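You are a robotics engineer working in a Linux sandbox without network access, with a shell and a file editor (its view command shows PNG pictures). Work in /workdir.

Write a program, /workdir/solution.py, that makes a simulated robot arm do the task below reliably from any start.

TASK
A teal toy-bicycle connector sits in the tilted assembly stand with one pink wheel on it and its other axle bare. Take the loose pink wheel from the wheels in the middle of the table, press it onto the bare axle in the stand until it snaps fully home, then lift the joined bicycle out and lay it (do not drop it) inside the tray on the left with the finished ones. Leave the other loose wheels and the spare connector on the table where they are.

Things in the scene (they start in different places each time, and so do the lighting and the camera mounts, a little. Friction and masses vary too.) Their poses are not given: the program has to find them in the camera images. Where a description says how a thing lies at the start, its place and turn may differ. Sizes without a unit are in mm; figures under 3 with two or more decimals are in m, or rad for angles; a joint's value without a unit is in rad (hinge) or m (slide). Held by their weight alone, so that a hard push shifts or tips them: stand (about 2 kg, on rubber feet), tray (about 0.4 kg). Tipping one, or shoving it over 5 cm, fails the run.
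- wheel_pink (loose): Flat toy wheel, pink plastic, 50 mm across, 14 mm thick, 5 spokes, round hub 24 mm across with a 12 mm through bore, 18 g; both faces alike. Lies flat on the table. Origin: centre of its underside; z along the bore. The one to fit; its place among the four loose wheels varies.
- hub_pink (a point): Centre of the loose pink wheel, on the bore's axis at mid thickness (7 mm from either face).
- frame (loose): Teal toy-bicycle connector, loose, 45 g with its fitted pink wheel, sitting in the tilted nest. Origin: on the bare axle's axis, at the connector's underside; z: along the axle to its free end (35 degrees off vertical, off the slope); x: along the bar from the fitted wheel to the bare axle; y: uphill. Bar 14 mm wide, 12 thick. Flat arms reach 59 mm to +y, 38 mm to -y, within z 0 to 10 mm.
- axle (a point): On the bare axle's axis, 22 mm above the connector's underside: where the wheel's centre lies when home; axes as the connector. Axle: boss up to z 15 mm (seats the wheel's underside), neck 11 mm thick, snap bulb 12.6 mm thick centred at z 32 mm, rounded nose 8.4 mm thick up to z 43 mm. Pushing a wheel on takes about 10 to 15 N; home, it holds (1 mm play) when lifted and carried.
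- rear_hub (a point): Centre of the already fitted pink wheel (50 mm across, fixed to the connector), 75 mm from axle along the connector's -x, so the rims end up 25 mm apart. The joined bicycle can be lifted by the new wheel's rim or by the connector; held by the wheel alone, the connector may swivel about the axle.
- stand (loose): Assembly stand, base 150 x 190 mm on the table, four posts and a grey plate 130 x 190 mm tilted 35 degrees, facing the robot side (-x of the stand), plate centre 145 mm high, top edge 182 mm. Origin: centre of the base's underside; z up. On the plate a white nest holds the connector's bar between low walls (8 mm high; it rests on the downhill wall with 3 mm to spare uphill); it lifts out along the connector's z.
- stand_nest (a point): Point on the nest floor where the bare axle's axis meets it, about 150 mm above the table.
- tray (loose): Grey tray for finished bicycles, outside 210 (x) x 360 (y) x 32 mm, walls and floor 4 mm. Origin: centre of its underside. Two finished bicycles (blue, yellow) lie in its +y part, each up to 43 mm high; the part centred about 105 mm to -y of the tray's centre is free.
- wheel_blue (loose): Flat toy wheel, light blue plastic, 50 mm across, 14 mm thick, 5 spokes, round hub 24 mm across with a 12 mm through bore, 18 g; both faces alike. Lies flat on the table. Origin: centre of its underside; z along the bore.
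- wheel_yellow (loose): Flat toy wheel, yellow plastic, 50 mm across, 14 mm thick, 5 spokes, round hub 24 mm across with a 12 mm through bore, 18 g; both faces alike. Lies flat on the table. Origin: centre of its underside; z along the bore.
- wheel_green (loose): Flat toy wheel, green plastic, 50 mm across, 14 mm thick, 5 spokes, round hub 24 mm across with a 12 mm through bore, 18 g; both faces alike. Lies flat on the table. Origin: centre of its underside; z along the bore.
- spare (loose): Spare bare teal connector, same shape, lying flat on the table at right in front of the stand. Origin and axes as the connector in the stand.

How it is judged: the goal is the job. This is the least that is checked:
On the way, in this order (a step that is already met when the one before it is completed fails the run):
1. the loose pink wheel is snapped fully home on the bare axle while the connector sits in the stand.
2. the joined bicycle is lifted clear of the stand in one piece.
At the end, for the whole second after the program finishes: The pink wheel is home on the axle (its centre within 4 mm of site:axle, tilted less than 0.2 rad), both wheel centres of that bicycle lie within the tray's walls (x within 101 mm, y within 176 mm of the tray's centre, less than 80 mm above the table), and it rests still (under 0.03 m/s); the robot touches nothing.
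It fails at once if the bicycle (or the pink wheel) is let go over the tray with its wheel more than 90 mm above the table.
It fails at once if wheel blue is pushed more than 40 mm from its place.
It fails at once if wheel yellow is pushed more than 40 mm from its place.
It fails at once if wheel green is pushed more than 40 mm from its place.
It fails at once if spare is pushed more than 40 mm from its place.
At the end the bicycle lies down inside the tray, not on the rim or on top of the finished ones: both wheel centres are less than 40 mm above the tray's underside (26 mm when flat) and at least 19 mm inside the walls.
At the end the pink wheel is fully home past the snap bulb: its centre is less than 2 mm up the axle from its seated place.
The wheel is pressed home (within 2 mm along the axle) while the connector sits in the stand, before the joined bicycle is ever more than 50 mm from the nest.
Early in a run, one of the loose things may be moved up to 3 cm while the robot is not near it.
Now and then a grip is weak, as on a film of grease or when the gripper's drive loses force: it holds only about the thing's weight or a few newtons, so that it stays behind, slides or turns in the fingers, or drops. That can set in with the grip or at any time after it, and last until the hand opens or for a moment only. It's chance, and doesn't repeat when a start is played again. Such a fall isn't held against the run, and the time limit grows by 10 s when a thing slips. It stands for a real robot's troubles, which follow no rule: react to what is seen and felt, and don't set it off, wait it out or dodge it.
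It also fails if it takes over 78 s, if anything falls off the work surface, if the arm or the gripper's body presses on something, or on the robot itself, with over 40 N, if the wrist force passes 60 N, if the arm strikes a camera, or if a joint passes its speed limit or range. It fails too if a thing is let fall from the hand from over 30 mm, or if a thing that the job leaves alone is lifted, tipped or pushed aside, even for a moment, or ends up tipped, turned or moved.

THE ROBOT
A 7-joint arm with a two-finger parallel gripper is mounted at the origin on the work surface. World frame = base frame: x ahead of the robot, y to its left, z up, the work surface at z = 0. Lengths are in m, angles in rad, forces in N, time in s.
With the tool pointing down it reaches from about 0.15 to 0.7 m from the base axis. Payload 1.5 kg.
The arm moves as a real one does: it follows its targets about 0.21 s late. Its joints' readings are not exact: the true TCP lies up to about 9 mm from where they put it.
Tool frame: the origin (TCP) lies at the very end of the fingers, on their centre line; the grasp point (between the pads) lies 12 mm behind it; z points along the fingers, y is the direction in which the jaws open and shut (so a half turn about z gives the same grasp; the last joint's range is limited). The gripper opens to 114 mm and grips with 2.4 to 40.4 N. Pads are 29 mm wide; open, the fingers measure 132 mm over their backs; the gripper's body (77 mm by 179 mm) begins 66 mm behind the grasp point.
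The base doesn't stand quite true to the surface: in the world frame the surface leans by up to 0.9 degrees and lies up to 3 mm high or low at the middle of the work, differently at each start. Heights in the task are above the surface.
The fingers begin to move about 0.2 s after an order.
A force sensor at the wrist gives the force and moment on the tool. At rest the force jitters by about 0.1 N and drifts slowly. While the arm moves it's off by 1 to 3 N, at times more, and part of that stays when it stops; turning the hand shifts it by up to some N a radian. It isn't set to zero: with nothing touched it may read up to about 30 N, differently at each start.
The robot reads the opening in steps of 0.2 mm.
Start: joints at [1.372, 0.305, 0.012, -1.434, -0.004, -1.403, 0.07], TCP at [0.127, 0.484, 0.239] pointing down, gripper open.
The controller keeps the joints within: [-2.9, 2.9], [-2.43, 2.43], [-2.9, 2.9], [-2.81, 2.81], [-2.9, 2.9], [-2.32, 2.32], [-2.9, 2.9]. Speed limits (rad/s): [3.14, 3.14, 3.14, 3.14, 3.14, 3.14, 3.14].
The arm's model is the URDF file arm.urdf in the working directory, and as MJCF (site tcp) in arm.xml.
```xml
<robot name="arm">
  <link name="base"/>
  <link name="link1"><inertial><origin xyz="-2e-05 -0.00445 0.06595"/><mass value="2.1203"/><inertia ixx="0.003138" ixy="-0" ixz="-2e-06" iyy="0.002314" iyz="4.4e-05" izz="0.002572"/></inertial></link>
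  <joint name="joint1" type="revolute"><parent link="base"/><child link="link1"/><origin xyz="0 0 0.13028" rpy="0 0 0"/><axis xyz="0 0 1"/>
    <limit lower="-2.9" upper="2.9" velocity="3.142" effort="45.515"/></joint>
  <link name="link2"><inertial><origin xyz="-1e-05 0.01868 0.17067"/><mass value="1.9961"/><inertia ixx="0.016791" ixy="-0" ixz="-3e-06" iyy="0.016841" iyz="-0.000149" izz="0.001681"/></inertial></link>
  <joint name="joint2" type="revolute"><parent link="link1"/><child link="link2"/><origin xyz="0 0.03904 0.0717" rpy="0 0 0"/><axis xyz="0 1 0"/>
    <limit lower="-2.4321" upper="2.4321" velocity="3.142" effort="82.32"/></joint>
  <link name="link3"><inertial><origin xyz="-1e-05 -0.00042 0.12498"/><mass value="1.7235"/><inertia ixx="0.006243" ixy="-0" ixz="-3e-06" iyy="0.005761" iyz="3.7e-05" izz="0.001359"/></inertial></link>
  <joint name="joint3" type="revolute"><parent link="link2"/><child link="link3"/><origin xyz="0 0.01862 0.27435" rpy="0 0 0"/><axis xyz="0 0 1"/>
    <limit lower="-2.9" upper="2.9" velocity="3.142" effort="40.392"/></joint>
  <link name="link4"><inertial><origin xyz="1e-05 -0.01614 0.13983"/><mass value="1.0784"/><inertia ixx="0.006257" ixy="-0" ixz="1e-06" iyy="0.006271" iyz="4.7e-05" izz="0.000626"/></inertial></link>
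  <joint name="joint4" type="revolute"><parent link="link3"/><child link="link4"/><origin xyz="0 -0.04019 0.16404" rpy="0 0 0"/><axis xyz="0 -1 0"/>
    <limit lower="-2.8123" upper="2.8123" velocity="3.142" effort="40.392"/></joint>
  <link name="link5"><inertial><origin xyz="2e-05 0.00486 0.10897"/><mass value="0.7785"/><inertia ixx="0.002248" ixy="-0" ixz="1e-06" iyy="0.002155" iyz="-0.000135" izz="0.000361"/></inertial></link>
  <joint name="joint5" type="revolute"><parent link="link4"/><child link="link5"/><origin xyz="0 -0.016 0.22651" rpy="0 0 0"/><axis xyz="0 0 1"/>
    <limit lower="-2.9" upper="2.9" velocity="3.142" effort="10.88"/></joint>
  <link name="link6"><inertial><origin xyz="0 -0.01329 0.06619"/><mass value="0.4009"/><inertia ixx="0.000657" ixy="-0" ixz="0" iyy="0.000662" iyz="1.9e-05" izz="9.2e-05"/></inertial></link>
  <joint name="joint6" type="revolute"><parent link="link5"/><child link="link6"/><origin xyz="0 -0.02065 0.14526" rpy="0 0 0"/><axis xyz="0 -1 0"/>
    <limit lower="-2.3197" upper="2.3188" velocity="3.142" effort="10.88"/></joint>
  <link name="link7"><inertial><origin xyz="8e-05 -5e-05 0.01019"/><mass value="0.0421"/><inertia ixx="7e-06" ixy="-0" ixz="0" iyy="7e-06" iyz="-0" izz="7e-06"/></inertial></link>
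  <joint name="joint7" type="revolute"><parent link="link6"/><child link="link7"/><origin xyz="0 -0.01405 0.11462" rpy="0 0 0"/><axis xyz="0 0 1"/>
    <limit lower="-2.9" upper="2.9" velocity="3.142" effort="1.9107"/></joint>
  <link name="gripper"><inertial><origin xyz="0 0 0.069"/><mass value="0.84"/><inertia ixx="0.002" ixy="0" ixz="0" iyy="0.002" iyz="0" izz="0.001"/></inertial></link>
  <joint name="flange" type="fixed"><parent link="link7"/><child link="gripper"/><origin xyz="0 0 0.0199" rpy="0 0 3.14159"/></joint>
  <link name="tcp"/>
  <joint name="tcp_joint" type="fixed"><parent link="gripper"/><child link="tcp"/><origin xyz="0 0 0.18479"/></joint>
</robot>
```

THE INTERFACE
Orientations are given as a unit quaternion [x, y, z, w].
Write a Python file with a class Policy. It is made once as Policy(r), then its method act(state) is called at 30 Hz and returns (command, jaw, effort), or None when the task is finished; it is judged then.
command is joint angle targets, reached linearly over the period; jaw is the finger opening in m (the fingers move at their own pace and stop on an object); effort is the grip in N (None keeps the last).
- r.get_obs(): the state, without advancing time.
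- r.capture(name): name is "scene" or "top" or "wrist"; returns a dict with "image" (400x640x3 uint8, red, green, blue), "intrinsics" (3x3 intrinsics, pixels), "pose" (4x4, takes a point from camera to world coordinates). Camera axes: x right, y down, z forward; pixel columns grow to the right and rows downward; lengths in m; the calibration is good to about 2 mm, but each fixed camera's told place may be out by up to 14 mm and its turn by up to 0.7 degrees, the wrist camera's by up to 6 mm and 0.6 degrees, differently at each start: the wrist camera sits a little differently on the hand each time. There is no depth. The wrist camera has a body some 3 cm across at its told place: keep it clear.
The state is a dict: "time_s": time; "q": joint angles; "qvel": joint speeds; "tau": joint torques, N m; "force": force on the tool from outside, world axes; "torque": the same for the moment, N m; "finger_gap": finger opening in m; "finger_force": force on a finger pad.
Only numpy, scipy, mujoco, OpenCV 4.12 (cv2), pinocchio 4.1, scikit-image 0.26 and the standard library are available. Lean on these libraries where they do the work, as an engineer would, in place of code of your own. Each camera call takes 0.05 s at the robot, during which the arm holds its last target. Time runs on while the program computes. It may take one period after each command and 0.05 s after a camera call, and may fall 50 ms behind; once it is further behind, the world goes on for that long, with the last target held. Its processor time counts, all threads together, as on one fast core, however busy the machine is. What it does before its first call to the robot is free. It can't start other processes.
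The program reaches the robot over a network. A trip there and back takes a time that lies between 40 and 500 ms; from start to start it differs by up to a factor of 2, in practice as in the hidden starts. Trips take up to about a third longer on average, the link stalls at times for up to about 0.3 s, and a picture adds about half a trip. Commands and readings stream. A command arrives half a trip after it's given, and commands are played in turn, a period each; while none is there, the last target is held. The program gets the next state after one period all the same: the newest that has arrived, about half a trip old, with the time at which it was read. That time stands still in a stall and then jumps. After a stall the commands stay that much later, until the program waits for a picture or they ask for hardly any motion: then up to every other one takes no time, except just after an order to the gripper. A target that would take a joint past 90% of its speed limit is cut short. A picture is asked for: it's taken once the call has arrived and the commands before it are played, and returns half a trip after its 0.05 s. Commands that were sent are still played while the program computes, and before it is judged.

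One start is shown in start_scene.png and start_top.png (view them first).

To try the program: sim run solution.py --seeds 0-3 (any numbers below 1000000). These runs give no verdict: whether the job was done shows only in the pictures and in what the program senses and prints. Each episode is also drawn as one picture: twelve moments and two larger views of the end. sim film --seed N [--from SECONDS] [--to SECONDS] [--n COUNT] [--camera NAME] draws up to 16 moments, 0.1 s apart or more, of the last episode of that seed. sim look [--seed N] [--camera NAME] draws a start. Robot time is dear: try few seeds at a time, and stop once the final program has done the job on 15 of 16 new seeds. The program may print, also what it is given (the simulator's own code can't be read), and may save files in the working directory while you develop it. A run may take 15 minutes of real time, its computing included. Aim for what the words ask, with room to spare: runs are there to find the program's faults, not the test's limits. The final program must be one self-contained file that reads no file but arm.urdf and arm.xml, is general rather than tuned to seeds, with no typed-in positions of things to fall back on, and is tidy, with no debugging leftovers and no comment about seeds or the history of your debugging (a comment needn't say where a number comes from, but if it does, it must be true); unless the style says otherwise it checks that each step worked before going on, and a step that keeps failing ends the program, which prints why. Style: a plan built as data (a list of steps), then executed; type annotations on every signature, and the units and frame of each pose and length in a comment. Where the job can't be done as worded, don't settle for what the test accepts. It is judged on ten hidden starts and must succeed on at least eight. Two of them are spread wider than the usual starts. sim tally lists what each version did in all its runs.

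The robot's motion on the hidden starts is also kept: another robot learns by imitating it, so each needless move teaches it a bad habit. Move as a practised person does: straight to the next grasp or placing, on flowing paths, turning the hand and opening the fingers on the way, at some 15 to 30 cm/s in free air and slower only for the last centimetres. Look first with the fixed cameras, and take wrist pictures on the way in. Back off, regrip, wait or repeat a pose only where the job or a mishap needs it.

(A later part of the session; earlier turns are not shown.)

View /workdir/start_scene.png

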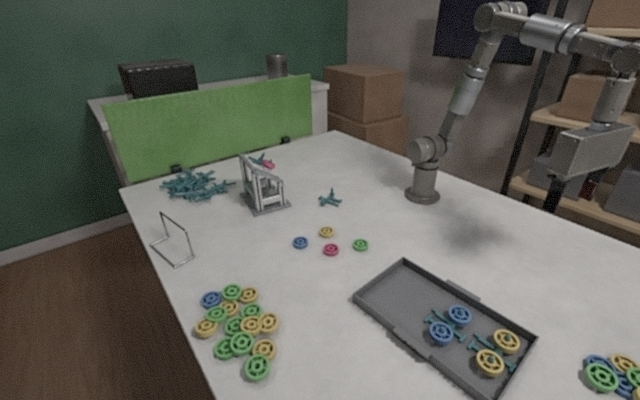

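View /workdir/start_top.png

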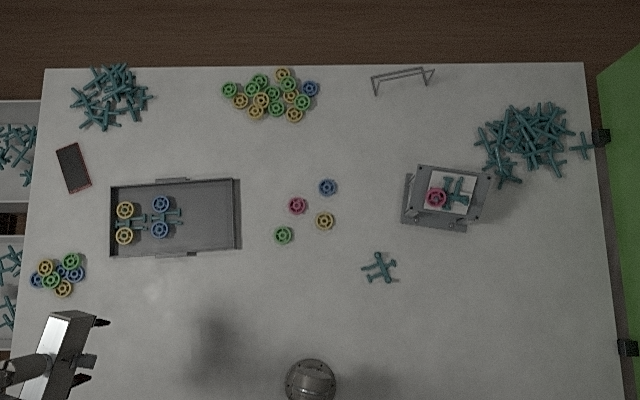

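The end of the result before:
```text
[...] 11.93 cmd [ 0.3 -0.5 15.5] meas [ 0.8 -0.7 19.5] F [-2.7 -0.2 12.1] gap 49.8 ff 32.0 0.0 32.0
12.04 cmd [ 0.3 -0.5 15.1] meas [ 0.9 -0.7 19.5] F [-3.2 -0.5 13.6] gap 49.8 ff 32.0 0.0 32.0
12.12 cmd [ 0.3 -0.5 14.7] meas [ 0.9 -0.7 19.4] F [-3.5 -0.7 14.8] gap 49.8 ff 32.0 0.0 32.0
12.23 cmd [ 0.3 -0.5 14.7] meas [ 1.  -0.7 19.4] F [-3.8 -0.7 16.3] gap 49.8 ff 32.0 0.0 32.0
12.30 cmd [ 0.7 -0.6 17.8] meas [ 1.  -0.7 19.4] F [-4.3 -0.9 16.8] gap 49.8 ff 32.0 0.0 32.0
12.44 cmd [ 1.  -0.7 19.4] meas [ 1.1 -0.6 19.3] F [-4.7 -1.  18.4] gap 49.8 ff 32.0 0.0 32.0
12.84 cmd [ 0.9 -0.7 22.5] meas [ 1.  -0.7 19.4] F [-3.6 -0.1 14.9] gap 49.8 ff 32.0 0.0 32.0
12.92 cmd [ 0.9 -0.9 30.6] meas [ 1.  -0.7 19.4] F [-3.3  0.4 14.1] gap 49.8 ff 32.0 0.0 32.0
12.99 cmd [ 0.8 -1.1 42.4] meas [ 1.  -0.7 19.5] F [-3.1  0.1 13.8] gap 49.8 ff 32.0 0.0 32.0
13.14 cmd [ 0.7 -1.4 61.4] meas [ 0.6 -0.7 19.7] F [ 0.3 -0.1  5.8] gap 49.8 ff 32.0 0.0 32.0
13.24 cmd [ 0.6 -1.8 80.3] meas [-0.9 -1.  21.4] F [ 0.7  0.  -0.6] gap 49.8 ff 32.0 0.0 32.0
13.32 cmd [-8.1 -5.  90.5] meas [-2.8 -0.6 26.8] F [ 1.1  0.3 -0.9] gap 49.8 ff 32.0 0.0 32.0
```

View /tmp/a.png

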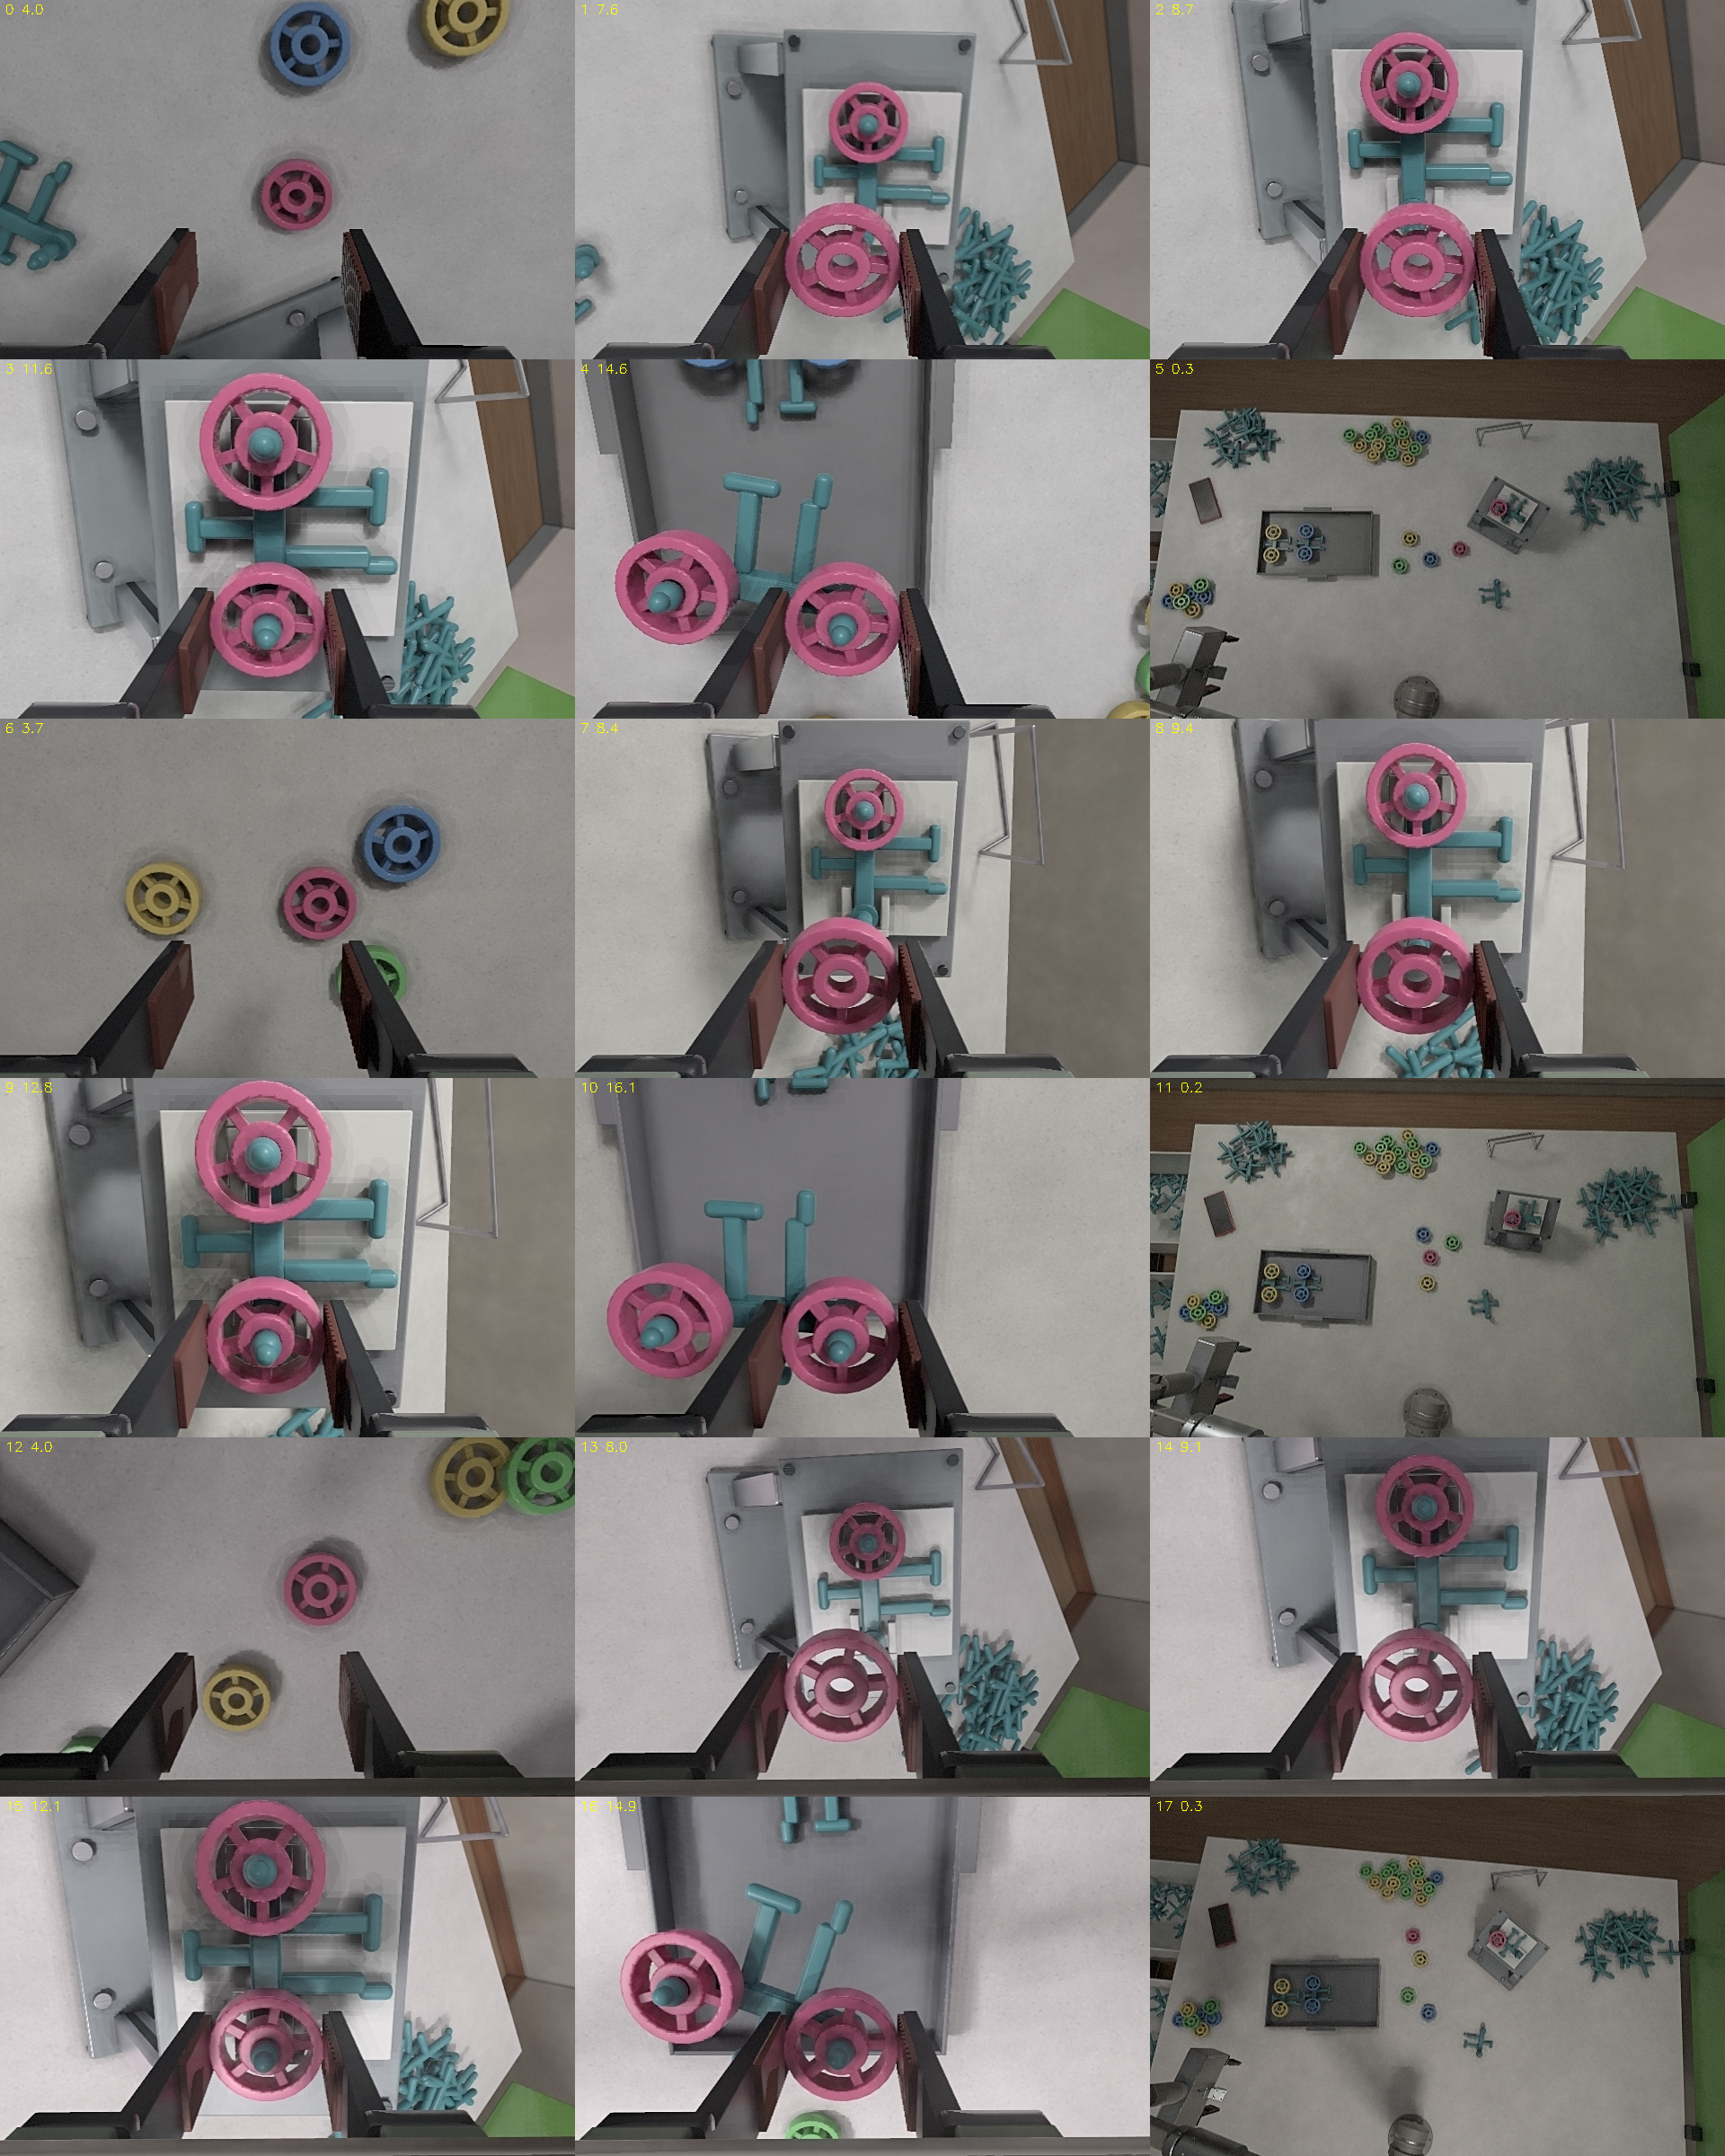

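```bash
cd /workdir; cat > dev/t4.py <<'E'
from show import *
np.set_printoptions(precision=1)
def pic(c,X):
    T=c['pose']@np.linalg.inv(X['told']);return Picture(c['image'],c['intrinsics'],T@X['mount'],T)
def eul(T): return Rotation.from_matrix(T[:3,:3]).as_euler('ZXY',degrees=True)
def tray_shape():
    x,y=TRAY_HALF;z=TRAY_HEIGHT
    sides=[((-x,-y+.005,z),(-x,-.06,z),(1,0,0)),((x,-y+.005,z),(x,-.06,z),(-1,0,0)),((-x+.005,-y,z),(x-.005,-y,z),(0,1,0))]
    return Shape([],np.array([[p,np.subtract(b,a),n] for a,b,n in sides for p in np.linspace(a,b,40)]),[])
TR=tray_shape();ims=[]
for f,ks,g in [('060813_.pkl125',[8],(.54,.458,3)),('061434_.pkl944',[6,7],(.478,.337,1.5)),('061433_.pkl642',[6],(.376,.355,1.5)),('061436_.pkl421',[6,7],(.405,.3317,4.5))]:
    L,P,X=load('data/run_'+f)
    for k in ks:
        p=pic(P[k],X);hid=p.cover(apply(p.tool,b) for b in finger_blocks(P[k]['st']['finger_gap']))|cv2.dilate((p.hsv[...,1]>70).astype('uint8'),np.ones((7,7)))
        F=fit_shape(p,TR,shift(g[0],g[1],-.003)@turn('Z',np.radians(g[2])),[.01,.01,.01,.01,.01,.05],(10,6,3,2),hid)
        print(f,k,F.pose[:3,3]*1e3,eul(F.pose),round(F.support,2),'from bike',X['bicycle'][2,3]*1e3-4 if 'bicycle' in X else 0)
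        for c in find_wheels(p,'blue',shift(z=.023),hid*0):
            b=fit_shape(p,BLUE_WHEEL,pose_of(c),[.008]*3+[.02,.02,1e-4]);print('   blue',b.pose[2,3]*1e3-26,b.support)
        im=cv2.resize(p.image[...,::-1],None,fx=1.5,fy=1.5,interpolation=cv2.INTER_CUBIC)
        pts,n,o,_=match_edges(p,TR,F.pose,2,hid,True);uv=p.project(apply(F.pose,pts))
        for a,c in zip(uv,o):cv2.circle(im,tuple(((a+.5)*1.5-.5).round().astype(int)),1,(0,255,0) if abs(c)<1.2 else (0,0,255),-1)
        ims.append(im)
cv2.imwrite('/tmp/a.png',np.vstack([np.hstack(ims[i:i+2]) for i in (0,2,4)]))
E
python dev/t4.py
```

View /tmp/a.png

```text
060813_.pkl125 8 [536.4 452.2  -7.9] [4.  0.3 0.7] 0.92 from bike 0
   blue -4.100837225327869 0.8085106382978723
   blue -5.938381195735342 0.12121212121212122
061434_.pkl944 6 [478.3 344.3  -0.6] [1.3 0.2 0. ] 1.0 from bike -0.9218463203711815
   blue -2.9999999999999787 0.0
061434_.pkl944 7 [478.2 343.6   0.4] [ 1.4  0.6 -0.1] 0.94 from bike -0.9218463203711815
061433_.pkl642 6 [378.9 355.1 -14.9] [-1.1  0.1 -0. ] 0.98 from bike -6.041594254756683
061436_.pkl421 6 [406.1 330.   -8.9] [6.  0.1 0.3] 0.97 from bike -0.13042146608376193
061436_.pkl421 7 [407.  330.2  -8.3] [6.1 0.  0.4] 0.96 from bike -0.13042146608376193
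```

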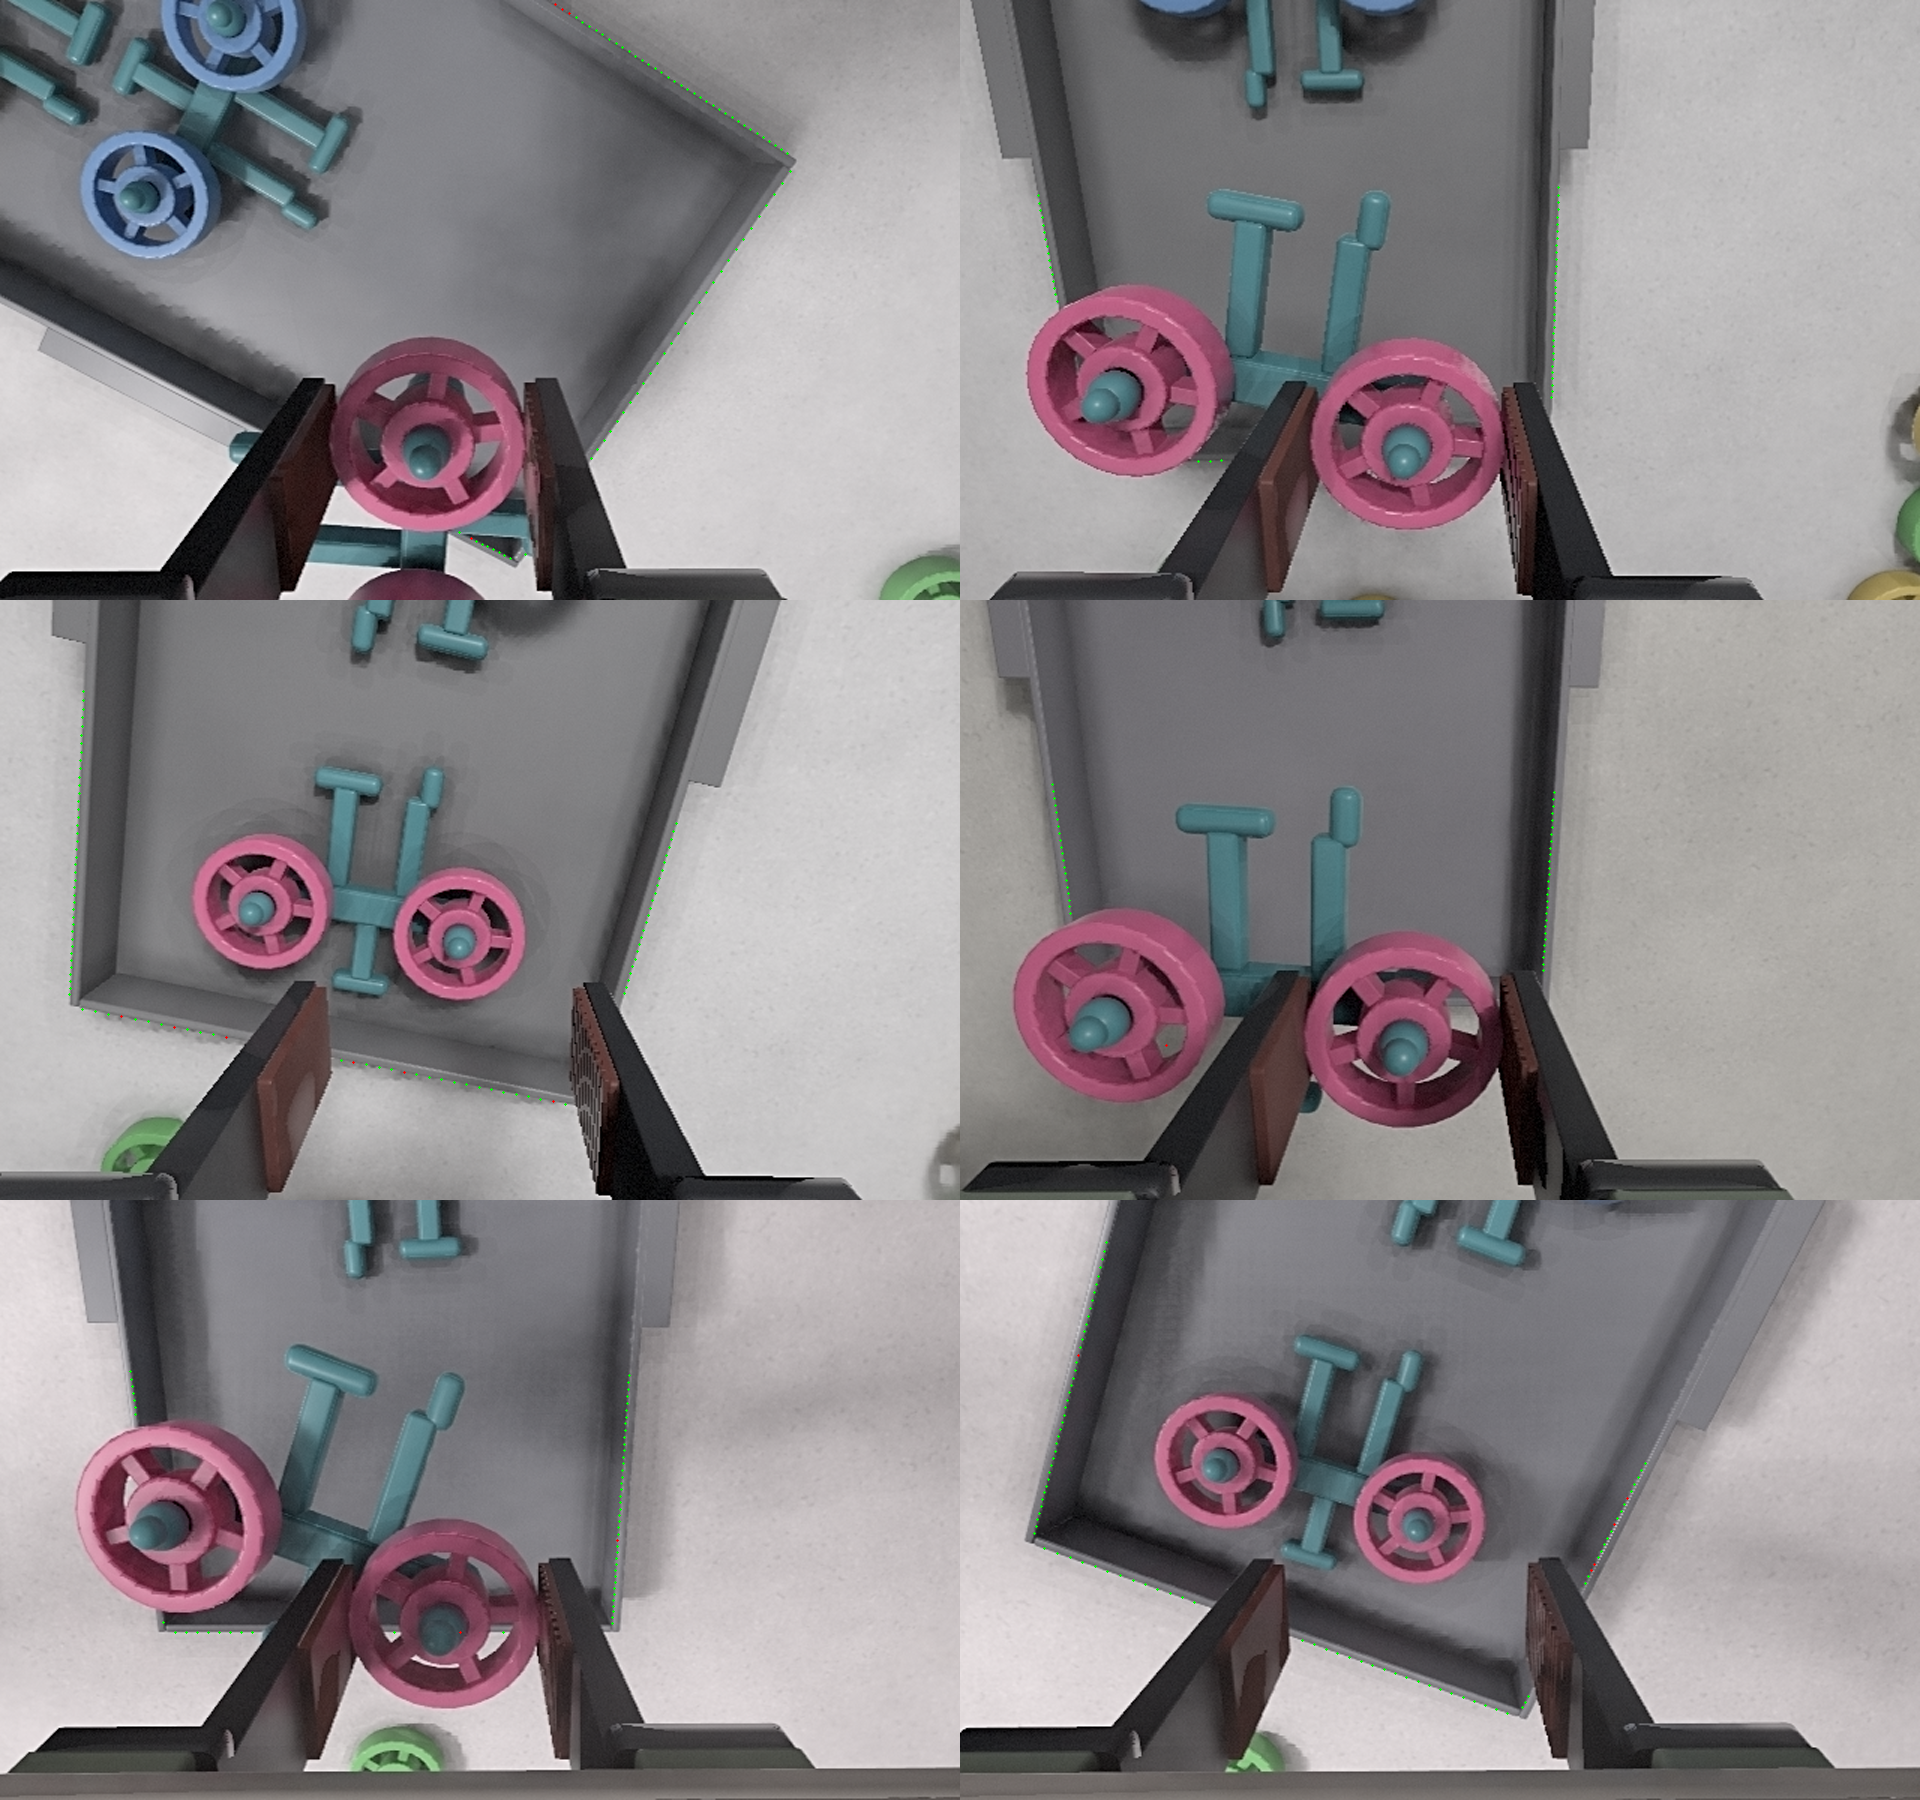

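```bash
cd /workdir; cat >> dev/t4.py <<'E'
print()
for f in ['061434_.pkl944','061433_.pkl642','061436_.pkl421']:
    L,P,X=load('data/run_'+f);print(X['wheel'][:3,3]*1e3-(0,0,7),X['connector'][:3,3]*1e3-(0,0,150),eul(X['connector']),X['bicycle'][:3,3]*1e3-(0,0,4))
np.set_printoptions(precision=0)
for f,k,g in [('060813_.pkl125',8,(536.4,452.2,-7.9,4)),('061434_.pkl944',6,(478.3,344.3,-.6,1.3)),('061434_.pkl944',7,(478.3,344.3,-.6,1.3)),('061433_.pkl642',6,(378.9,355.1,-14.9,-1.1)),('061436_.pkl421',7,(407,330.2,-8.3,6.1))]:
    L,P,X=load('data/run_'+f);p=pic(P[k],X);T=pose_of(np.array(g[:3])*1e-3)@turn('Z',np.radians(g[3]))
    hid=p.cover(apply(p.tool,b) for b in finger_blocks(P[k]['st']['finger_gap']))|cv2.dilate((p.hsv[...,1]>70).astype('uint8'),np.ones((21,21)))
    for m in TR.marks.reshape(3,40,3,3):
        uv=p.project(apply(T,m[:,None,0]+m[:,None,2]*np.arange(-10,8,.7)[:,None]*1e-3));ok=is_clear(hid,uv).all(1)
        if ok.sum()>3:print(f[:6],k,(-p.sample('dark',uv)[ok].mean(0)).astype(int))
E
python dev/t4.py | tail -n +11
```

```text
[ 488.4 -116.1   -6.2] [ 550.1 -298.1   -6.9] [-120.    34.2    2.3] [519.2 224.9  -0.9]
[504.9  -3.8  -6. ] [ 584.7 -312.3   -5.1] [-97.2  34.2   2. ] [416.5 185.5  -6. ]
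[661.3  61.3  -3.6] [ 582.7 -266.4   -0.4] [-125.1   33.8   -0.6] [450.9 222.4  -0.1]
060813 8 [135 135 135 134 134 130 128 128 128 128 127 120 119 120 115  92  98  99 101 100  88  84  83  81  78  74]
060813 8 [192 190 189 187 186 185 185 184 182 181 180 177 175 175 171 145 121 121 123 121 110  93  89  88  87  86]
061434 6 [177 178 178 175 174 174 174 174 173 172 171 168 167 169 162 119 107 113 115 106  83  67  68  69  69  69]
061434 6 [174 173 173 174 175 175 174 170 169 168 167 167 169 170 149 115 111 115 117 101  73  64  63  60  56  53]
061434 7 [195 194 192 190 189 189 189 189 188 187 186 184 185 186 177 141 120 127 129 117  95  78  77  78  79  79]
061434 7 [196 195 195 195 194 191 189 189 187 185 184 184 184 185 156 124 126 129 127 104  74  67  68  67  65  63]
061434 7 [185 183 181 180 178 177 175 171 166 160 152 145 142 138 120 117 122 124 132 130 102  96  97  98  97  96]
061433 6 [149 147 146 143 139 135 128 123 119 111 103 110 114 118 112  95  87  88  88  88  88  88  87  86  85  85]
061433 6 [157 156 153 152 151 151 152 152 150 135 117 114 117 116  94  57  44  43  42  38  34  31  31  30  29  30]
061436 7 [192 190 189 188 188 186 182 180 180 178 159 156 139 124  98  68  56  56  56  56  55  54  53  52  51  49]
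061436 7 [147 145 143 139 138 139 139 139 140 118 104 108 111 138 130  96  87  87  87  85  85  83  82  79  77  75]
061436 7 [203 203 202 202 200 199 197 194 194 194 194 194 194 196 171 128 124 132 135 111  76  62  62  63  62  62]
```

```bash
cd /workdir; cat > dev/ed.py <<'E'
def sub(f,a,b):
    s=open(f).read(); assert s.count(a)==1,(f,a,s.count(a)); open(f,'w').write(s.replace(a,b))
def between(f,a,b,new):
    s=open(f).read(); i=s.index(a); j=s.index(b,i) if b else len(s); open(f,'w').write(s[:i]+new+s[j:])
A,B,C,D,J,F=['src/'+n+'.py' for n in 'a_head b_shapes c_vision d_arm e_job f_plan'.split()]
E
PYTHONPATH=dev python - <<'E'
from ed import *
between(D,"    def follow(","    def wait(",'''    def follow(self, route: Route, speed: float = CRUISE, leave: tuple[float, float] = (0, CRUISE),
               arrive: tuple[float, float] = (0, CRUISE), until: Callable[[], bool] = lambda: False,
               brake: bool = False) -> Motion:
        """Run along a route (see Route.timed); returns whether `until` cut it short, in which case
        the hand stops at once, or within the next few centimetres if it is to brake."""
        stations = route.timed(speed, leave, arrive)
        for tick, pose in enumerate(route.poses(stations)):
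            if until():
                slowing = tick - 1 + np.cumsum(np.linspace(0.9, 0.1, 7))
                for last in route.poses(np.interp(slowing, np.arange(len(stations)), stations)) if brake else ():
                    yield from self.step_to(last)
                return True
            yield from self.step_to(pose)
        return False

    def ease_off(self) -> Motion:
        """Take the command back to where the hand is, so that it stops leaning on anything."""
        if distance(self.target, self.tool) > MM:
            yield from self.follow(Route.through(self.target, [], self.tool), speed=0.08)

''')
sub(D,'''"""One tool pose (world) per period, at''','''"""The sample number reached in each period, at''')
sub(D,"return self.poses(np.r_[stations[1:-1], len(times) - 1])","return np.r_[stations[1:-1], len(times) - 1]")
sub(J,"CARRY_HEIGHT = 0.14 ","CARRY_HEIGHT = 0.16 ")
sub(J,"np.arange(-28, 7, 2)","np.arange(-36, 7, 2)")
sub(J,"NOMINAL_HOLD = shift","MAX_TURN = 0.4                       # rad that a wheel may turn in the fingers and still be fitted\nNOMINAL_HOLD = shift")
sub(J,"> 0.45:\n            raise Mishap(\"the wheel has","> MAX_TURN:\n            raise Mishap(\"the wheel has")
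sub(J,"(0.15, 0.95)), until=self.lost_grip))","(0.15, 0.95)),\n                                  until=self.lost_grip, brake=True))")
between(J,"    def press(","    def confirm(",'''    def press(self) -> Motion:
        """Push the wheel down the axle until it stands on the boss under more than the snap's force."""
        arm = self.arm
        rest, axis = arm.state["force"], self.connector[:3, 2]

        def push() -> float:
            return float((arm.state["force"] - rest) @ axis)

        def above_seat(tool: Array) -> float:
            return float(relative(self.connector, tool @ self.held)[2, 3] - SEAT_Z)

        def seated() -> bool:
            return push() > SEAT_FORCE and -6 * MM < above_seat(arm.tool) < 1.5 * MM

        def ended() -> bool:
            on_nose = above_seat(arm.tool) > NOSE_Z - SEAT_Z + 2 * MM
            return seated() or push() > (6.0 if on_nose else PRESS_LIMIT) \\
                or above_seat(arm.tool) < -6 * MM or self.lost_grip()

        # The arm gives under load, so it is sent some millimetres beyond the seat.
        corner = self.tool_on_axle(SEAT_Z + above_seat(arm.target) - 4 * MM)[:3, 3]
        stroke = Route.through(arm.target, [corner] * 2, self.tool_on_axle(SEAT_Z - 5.5 * MM), (0, 0.2))
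        if not (yield from arm.follow(stroke, PRESS_SPEED, until=ended)):
            lean_on = Route.through(arm.target, [], self.tool_on_axle(SEAT_Z - 14 * MM))
            yield from arm.follow(lean_on, 0.005, until=ended)
        print("pressed",push(),above_seat(arm.tool)*1e3)  #DBG
        if not seated() or self.lost_grip():
            problem = f"the wheel did not seat ({push():.0f} N, hand {above_seat(arm.tool) / MM:+.1f} mm off)"
            yield from arm.ease_off()
            raise Mishap(problem)

    def carry(self) -> Motion:
        """Lift the bicycle out by the new wheel, bring it up to the tray and see how it hangs."""
        arm = self.arm
        short = apply(self.tray, (WHEELBASE / 2, -TRAY_HALF[1] - 0.055, 0))
        view = hand_down((*short[:2], self.table + CARRY_HEIGHT), heading(self.tray[:3, 1]) + 0.2)
        if (yield from arm.follow(self.route_away(view, 25 * MM, (0.2, 0.85)), leave=(18 * MM, 0.1),
                                  until=self.lost_grip, brake=True)):
            raise Mishap("the bicycle slipped out of the fingers")
        picture = arm.look("wrist")
        self.see_held_wheel(picture)
        if not self.see_swivel(picture):
            raise Mishap("the connector is not seen on the lifted wheel")
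        hidden = self.hand_mask(picture, with_wheel=True) | picture.cover(
            apply(picture.tool @ self.held @ self.swivel, part) for _, part in HALF_BICYCLE.solids)
        guess = shift(z=self.table - self.tray[2, 3]) @ self.tray
        tray, contrast = find_tray(picture, guess, 0.066, np.radians(np.arange(-9, 10, 1.5)), 3 * MM,
                                   cv2.dilate(hidden, np.ones((9, 9), np.uint8)))
        print("tray",guess[:3,3]*1e3,tray[:3,3]*1e3,np.degrees([heading(guess[:3,0]),heading(tray[:3,0])]),contrast)  #DBG
        if contrast < 0.04:
            raise Mishap("the wrist camera does not see the tray")
        self.tray = tray

    def see_swivel(self, picture: Picture) -> bool:
        """Measure how the connector hangs from the held wheel; returns whether it is there."""
        wheel = picture.tool @ self.held
        match = best_match(picture, HALF_BICYCLE, wheel @ shift(z=-SEAT_Z) @ spins(np.arange(0, 360, 2)),
                           self.hand_mask(picture, with_wheel=True))
        self.swivel = relative(wheel, match.pose)
        print("swivel",np.degrees(heading((self.held@self.swivel)[:3,0])),match.support,self.held[:3,3]*1e3,np.degrees(lean(self.held@FLIP)))  #DBG
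        return match.support > 0.1

    def lay(self) -> Motion:
        """Lower the bicycle, bar across the tray, until it stands on the floor, and let go."""
        arm = self.arm
        start = arm.target
        level = pose_of(self.held[:3, 3]) @ FLIP @ self.swivel  # tool frame: the connector, lying flat
        bar = heading((start @ level)[:3, 0])
        twist = (heading(self.tray[:3, 0]) - bar + np.pi / 2) % np.pi - np.pi / 2
        self.bicycle = pose_of(apply(self.tray, TRAY_FREE + (0, 0, TRAY_WALL))) \\
            @ turn("Z", bar + twist) @ pose_of(-BICYCLE_MIDDLE)
        goal = self.bicycle @ np.linalg.inv(level)
        # A bicycle that has sagged in the fingers meets the floor with its far end, and is then
        # swung flat about that end in a light grip.
        far_end = REAR_HUB - (WHEEL_RADIUS, 0, WHEEL_HALF)
        sag = apply(goal @ level, far_end) - apply(goal @ self.held @ self.swivel, far_end)
        sagged = sag[2] > 15 * MM
        near = goal[:3, 3] + (0, 0, 9 * MM)
        if sagged:
            arm.effort = LIGHT_GRIP
            corners = [near + sag + (0, 0, 0.05), near + sag, near + sag, near + sag * (0, 0, 0.9)]
        else:
            corners = [near + (0, 0, up) for up in (0.085, 0.04, 0.04)]
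        route = Route.through(start, corners, pose_of(near, goal[:3, :3]), (0, 0.35 if sagged else 0.6))
        rest = arm.state["force"][2]

        def load() -> float:
            return float(arm.state["force"][2] - rest)

        if (yield from arm.follow(route, arrive=(np.linalg.norm(sag) * 1.3, 0.08) if sagged else (0, CRUISE),
                                  until=lambda: self.lost_grip() or load() > 12)):
            problem = "slipped out of the fingers" if self.lost_grip() else "met something on the way down"
            yield from arm.ease_off()
            raise Mishap(f"the bicycle {problem}")
        rest = arm.state["force"][2]
        feel = Route.through(arm.target, [], shift(z=-16 * MM) @ goal)
        landed = yield from arm.follow(feel, TOUCH_SPEED, until=lambda: load() > TOUCH_FORCE or self.lost_grip())
        print("landed",(arm.tool[2,3]-goal[2,3])*1e3,load(),np.degrees(twist),sag*1e3)  #DBG
        if not landed:
            raise Mishap("the tray's floor was not felt")
        if arm.tool[2, 3] > goal[2, 3] + 15 * MM:
            raise Mishap("the bicycle met something above the tray's floor")
        self.tray = shift(z=arm.tool[2, 3] - goal[2, 3]) @ self.tray
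        arm.jaw = OPEN
        yield from arm.ease_off()
        yield from self.release()

''')
sub(J,"TOUCH_FORCE = 3.0                    # N\n","TOUCH_FORCE = 3.0                    # N\nTOUCH_SPEED = 0.012                  # m/s\nLIGHT_GRIP = 4.0                     # N: holds the bicycle but lets it turn\n")
sub(J,"self.carried = np.eye(4)             # tool frame: the connector hanging from that wheel","self.swivel = np.eye(4)              # wheel frame: the connector hanging from that wheel")
sub(J,"np.degrees(lean(found)))\n","np.degrees(lean(found)),'level',found[2,3]*1e3-4)  #DBG\n")
sub(J,"for m in matches])\n","for m in matches])  #DBG\n")
sub(J,"            x, y, _ = apply(np.linalg.inv(plate), picture.on_plane(picture.project(centre), plate))\n            if not joined and np.hypot(x + WHEELBASE, y) < 35 * MM:\n                continue\n",
"""            ray, to_hub = (point - picture.pose[:3, 3] for point in (centre, apply(self.connector, REAR_HUB)))
            if not joined and np.linalg.norm(np.cross(ray, to_hub)) < 38 * MM * np.linalg.norm(ray):
                continue
            x, y, _ = apply(np.linalg.inv(plate), picture.on_plane(picture.project(centre), plate))
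""")
between(J,"    def retry(",None,'''    # -- recoveries; each returns the name of the step to go on with

    def take_stock(self) -> Motion:
        """Let the arm and the fingers come to rest; returns whether the fingers hold anything."""
        arm = self.arm
        if arm.jaw > 0:
            return False
        yield from arm.wait(lambda: arm.gap < 3 * MM or (
            arm.state["finger_force"] > 0.1 and distance(arm.tool, arm.target) < 2 * MM), 1.5)
        return arm.gap >= 3 * MM

    def search(self, joined: bool) -> Motion:
        """Find a pink wheel again, or the bicycle if joined, with whichever camera sees it."""
        arm = self.arm
        arm.jaw = OPEN
        for cameras in (("wrist", "top", "scene"), ("wrist", "top")):
            for camera in cameras:
                picture = arm.look(camera)
                seen = self.sightings(picture, joined)
                if seen:
                    self.wheel = seen[0]
                    self.clutter = find_clutter(picture, self.wheel)
                    return
            aside = arm.target[:3, 3] * 0.28 / np.hypot(*arm.target[:2, 3])
            yield from arm.follow(self.route_to_look(hand_down((*aside[:2], 0.3), heading(aside) + 1.0)))
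        raise Mishap(f"no camera sees the {'bicycle' if joined else 'loose wheel'}")

    def put_down(self, place: Array) -> Motion:
        """Lower whatever is in the fingers to just above a place (world, m) and let go."""
        arm = self.arm
        goal = hand_down(place + (0, 0, 0.022), heading(arm.target[:3, 0]))
        yield from arm.follow(self.route_to_look(goal @ shift(z=-LOOK_HEIGHT)))
        arm.effort = LIGHT_GRIP
        yield from arm.follow(Route.through(arm.target, [], goal), speed=0.08)
        yield from self.release()
        yield from arm.follow(Route.through(arm.target, [], goal @ shift(z=-LOOK_HEIGHT)))

    def recover_wheel(self) -> Motion:
        """Get the loose wheel back into a good grip."""
        arm = self.arm
        if (yield from self.take_stock()):
            picture = arm.look("wrist")
            if self.try_to(self.see_held_wheel, picture):
                z = self.on_axle(picture.tool @ self.held)
                if z is not None:
                    yield from self.release()
                    self.held = NOMINAL_HOLD
                    yield from arm.follow(Route.through(arm.target, [], self.tool_on_axle(z)), speed=0.08)
                    yield from self.grip()
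                    return "press"
                if lean(self.held @ FLIP) <= MAX_TURN:
                    return "line up"
            yield from self.put_down(self.free_spot)
        yield from self.search(joined=False)
        return "pick wheel"

    def recover_bicycle(self) -> Motion:
        """Get the bicycle back into a good grip, unless it already lies in the tray."""
        arm = self.arm
        if (yield from self.take_stock()):
            picture = arm.look("wrist")
            if self.try_to(self.see_held_wheel, picture):
                if self.see_swivel(picture):
                    return "carry"
                if lean(self.held @ FLIP) <= MAX_TURN:
                    return "line up"
            yield from self.put_down(apply(self.tray, TRAY_FREE + (0, 0, TRAY_WALL)))
        yield from self.search(joined=True)
        picture = yield from self.look_at_wheel()
        found = self.see_bicycle(picture)
        if found is None:
            raise Mishap("the bicycle does not lie so that it can be gripped")
        if self.in_tray(found):
            return "confirm"
        wheel = found @ shift(z=SEAT_Z)
        own = picture.cover(apply(found, part) for _, part in BICYCLE.solids)
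        clutter = find_clutter(picture, wheel, self.hand_mask(picture) | cv2.dilate(own, np.ones((13, 13), np.uint8)))
        grasp, room = self.choose_grasp(wheel, clutter, heading(arm.target[:3, 0]))
        if room < MM:
            raise Mishap("there is no room for the fingers round the bicycle's wheel")
        yield from self.close_in(grasp)
        return "carry"

    @staticmethod
    def try_to(measure: Callable[[Picture], None], picture: Picture) -> bool:
        """Whether a measurement could be made."""
        try:
            measure(picture)
        except Mishap:
            return False
        return True


''')
sub(J,"        self.wheel = loose[0]\n","        self.wheel = loose[0]\n        self.free_spot = self.wheel[:3, 3] - (0, 0, WHEEL_HALF)\n")
sub(J,"        self.connector = np.eye(4)  ","        self.free_spot = np.zeros(3)         # world (m): where the loose wheel lay on the table\n        self.connector = np.eye(4)  ")
sub(J,"            self.wheel = pose_of(fit.pose[:3, 3])\n","            self.wheel = pose_of(fit.pose[:3, 3])\n            self.free_spot = fit.pose[:3, 3] - (0, 0, WHEEL_HALF)\n")
between(F,"PLAN = [","\n\n\ndef execute",'''PLAN = [
    Step("survey", Job.survey, None),
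    Step("pick wheel", Job.pick_wheel, Job.recover_wheel),
    Step("line up", Job.line_up, Job.recover_wheel),
    Step("press", Job.press, Job.recover_wheel),
    Step("carry", Job.carry, Job.recover_bicycle),
    Step("lay", Job.lay, Job.recover_bicycle),
    Step("confirm", Job.confirm, Job.recover_bicycle),
]''')
sub(B,'BLUE_WHEEL = wheel_shape("blue")\n','')
E
cat > build.sh <<'E'
cat src/[a-z]_*.py > dev/v.py; grep -v '#DBG' dev/v.py > solution.py; cat dev/v.py dev/logwrap.py > dev/logged.py
E
sed -i "s/import pickle as _pk, time as _tm/import pickle as _pk, time as _tm; np.set_printoptions(precision=1,suppress=True,legacy='1.25')/" dev/logwrap.py
sh build.sh; sim run dev/logged.py --seeds 3,5,6,7 || sim run dev/logged.py --seeds 3-6
```

```text
seed 3: ran (20.49 s, 0.21 s of it while the program computed)
  peaks (forces smoothed over 0.04 s; joint_speed as a share of its limit): {'wrist_N': 23.8, 'joint_speed': 0.57}
  printed:
      0.6 s  survey: done
      5.7 s  pick wheel: done
      9.3 s  line up: done
    pressed 16.266118989046515 -2.718563274161846
     11.8 s  press: done
    swivel 74.00254528373856 0.40042285699593394 [-0.8  0.1 -2.8] 0.7195097946200149
    tray [385.  361.9  -6. ] [373.  367.9  -6. ] [0. 0.] 0.09834621101617813
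     14.5 s  carry: done
    landed -0.6400820013602593 5.57186643620573 -27.45915590262759 [ 0.1  0.  -1.1]
     17.9 s  lay: done
    bike 0.9364548494983278 [0.8259364940502025, 0.8360619015163846]
    final [[  37.5 -113.8   26.5]
     [ -36.9 -123.2   27.1]] 0.6589909523789711 level -6.126462171715692
     19.1 s  confirm: done
    saved data/run_061914_.pkl642
seed 5: ran (19.42 s, 0.25 s of it while the program computed)
  peaks (forces smoothed over 0.04 s; joint_speed as a share of its limit): {'wrist_N': 21.82, 'joint_speed': 0.37}
  printed:
      0.9 s  survey: done
      5.3 s  pick wheel: done
      8.7 s  line up: done
    pressed 16.24826953141622 -2.9155388327511758
     11.2 s  press: done
    swivel 97.99756570804281 0.7697655778182181 [-0.1 -0.  -3.2] 0.6365278955646764
    tray [410.7 436.3  -5. ] [410.7 436.3  -5. ] [0.  1.5] 0.10293054580688477
     14.1 s  carry: done
    landed 3.9025135261083963 4.723654173298588 -1.9591559026171166 [ 0.   0.1 -0.2]
     16.9 s  lay: done
    bike 0.9281437125748503 [0.9064911515624435, 0.9056899657955876]
    final [[  37.4 -113.8   27. ]
     [ -37.6 -116.3   28.1]] 1.1310787908998379 level -0.06871463185156346
     18.0 s  confirm: done
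    saved data/run_061912_.pkl240
seed 6: ran (20.72 s, 0.33 s of it while the program computed)
  peaks (forces smoothed over 0.04 s; joint_speed as a share of its limit): {'wrist_N': 22.62, 'joint_speed': 0.45}
  printed:
      0.7 s  survey: done
      6.0 s  pick wheel: done
      9.1 s  line up: done
    pressed 16.56644767877924 -3.3780576428466063
     11.8 s  press: done
    swivel 74.19357822685765 0.30965998298243474 [-0.2 -0.5 -1.6] 9.29666176192328
    tray [532.9 381.7  -2.6] [528.9 400.3  -2.6] [-6. -6.] 0.09524110704660416
     14.9 s  carry: done
    landed -0.7451415714720411 3.4450382035750615 -27.45915590261553 [ 0.3  0.7 -4.5]
     18.2 s  lay: done
    bike 0.8253968253968254 [0.8181006422749272, 0.7796912369904695]
    final [[  37.8 -114.2   27.5]
     [ -37.1 -113.9   30.5]] 2.2565081112175687 level -1.8173185481103098
     19.4 s  confirm: done
    saved data/run_061919_.pkl724
seed 7: ran (19.09 s, 0.3 s of it while the program computed)
  peaks (forces smoothed over 0.04 s; joint_speed as a share of its limit): {'wrist_N': 28.15, 'joint_speed': 0.54}
  printed:
      0.9 s  survey: done
      5.4 s  pick wheel: done
      8.7 s  line up: done
    pressed 16.935279454782314 -3.3124196054113777
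     11.1 s  press: done
    swivel 72.00108492650843 0.3784582081593965 [-0.  -0.1 -3.1] 0.7703294989828853
    tray [435.3 271.5  -2.1] [432.8 280.7  -2.1] [-3. -3.] 0.09880334138870239
     13.5 s  carry: done
    landed 1.2486937317734008 4.02069816558596 -29.45915590262043 [ 0.1 -0.  -1.3]
     16.5 s  lay: done
    bike 0.8810289389067524 [0.8472460673915015, 0.8640575938754611]
    final [[  37.9 -114.5   26.5]
     [ -37.1 -116.9   27.8]] 1.105173202724348 level -0.35965934794421406
     17.7 s  confirm: done
    saved data/run_061915_.pkl320
seed 3 drawn, picture: /workdir/pics/film_11_3.png
seed 5 drawn, picture: /workdir/pics/film_11_5.png
seed 6 drawn, picture: /workdir/pics/film_11_6.png
seed 7 drawn, picture: /workdir/pics/film_11_7.png
4 run
```

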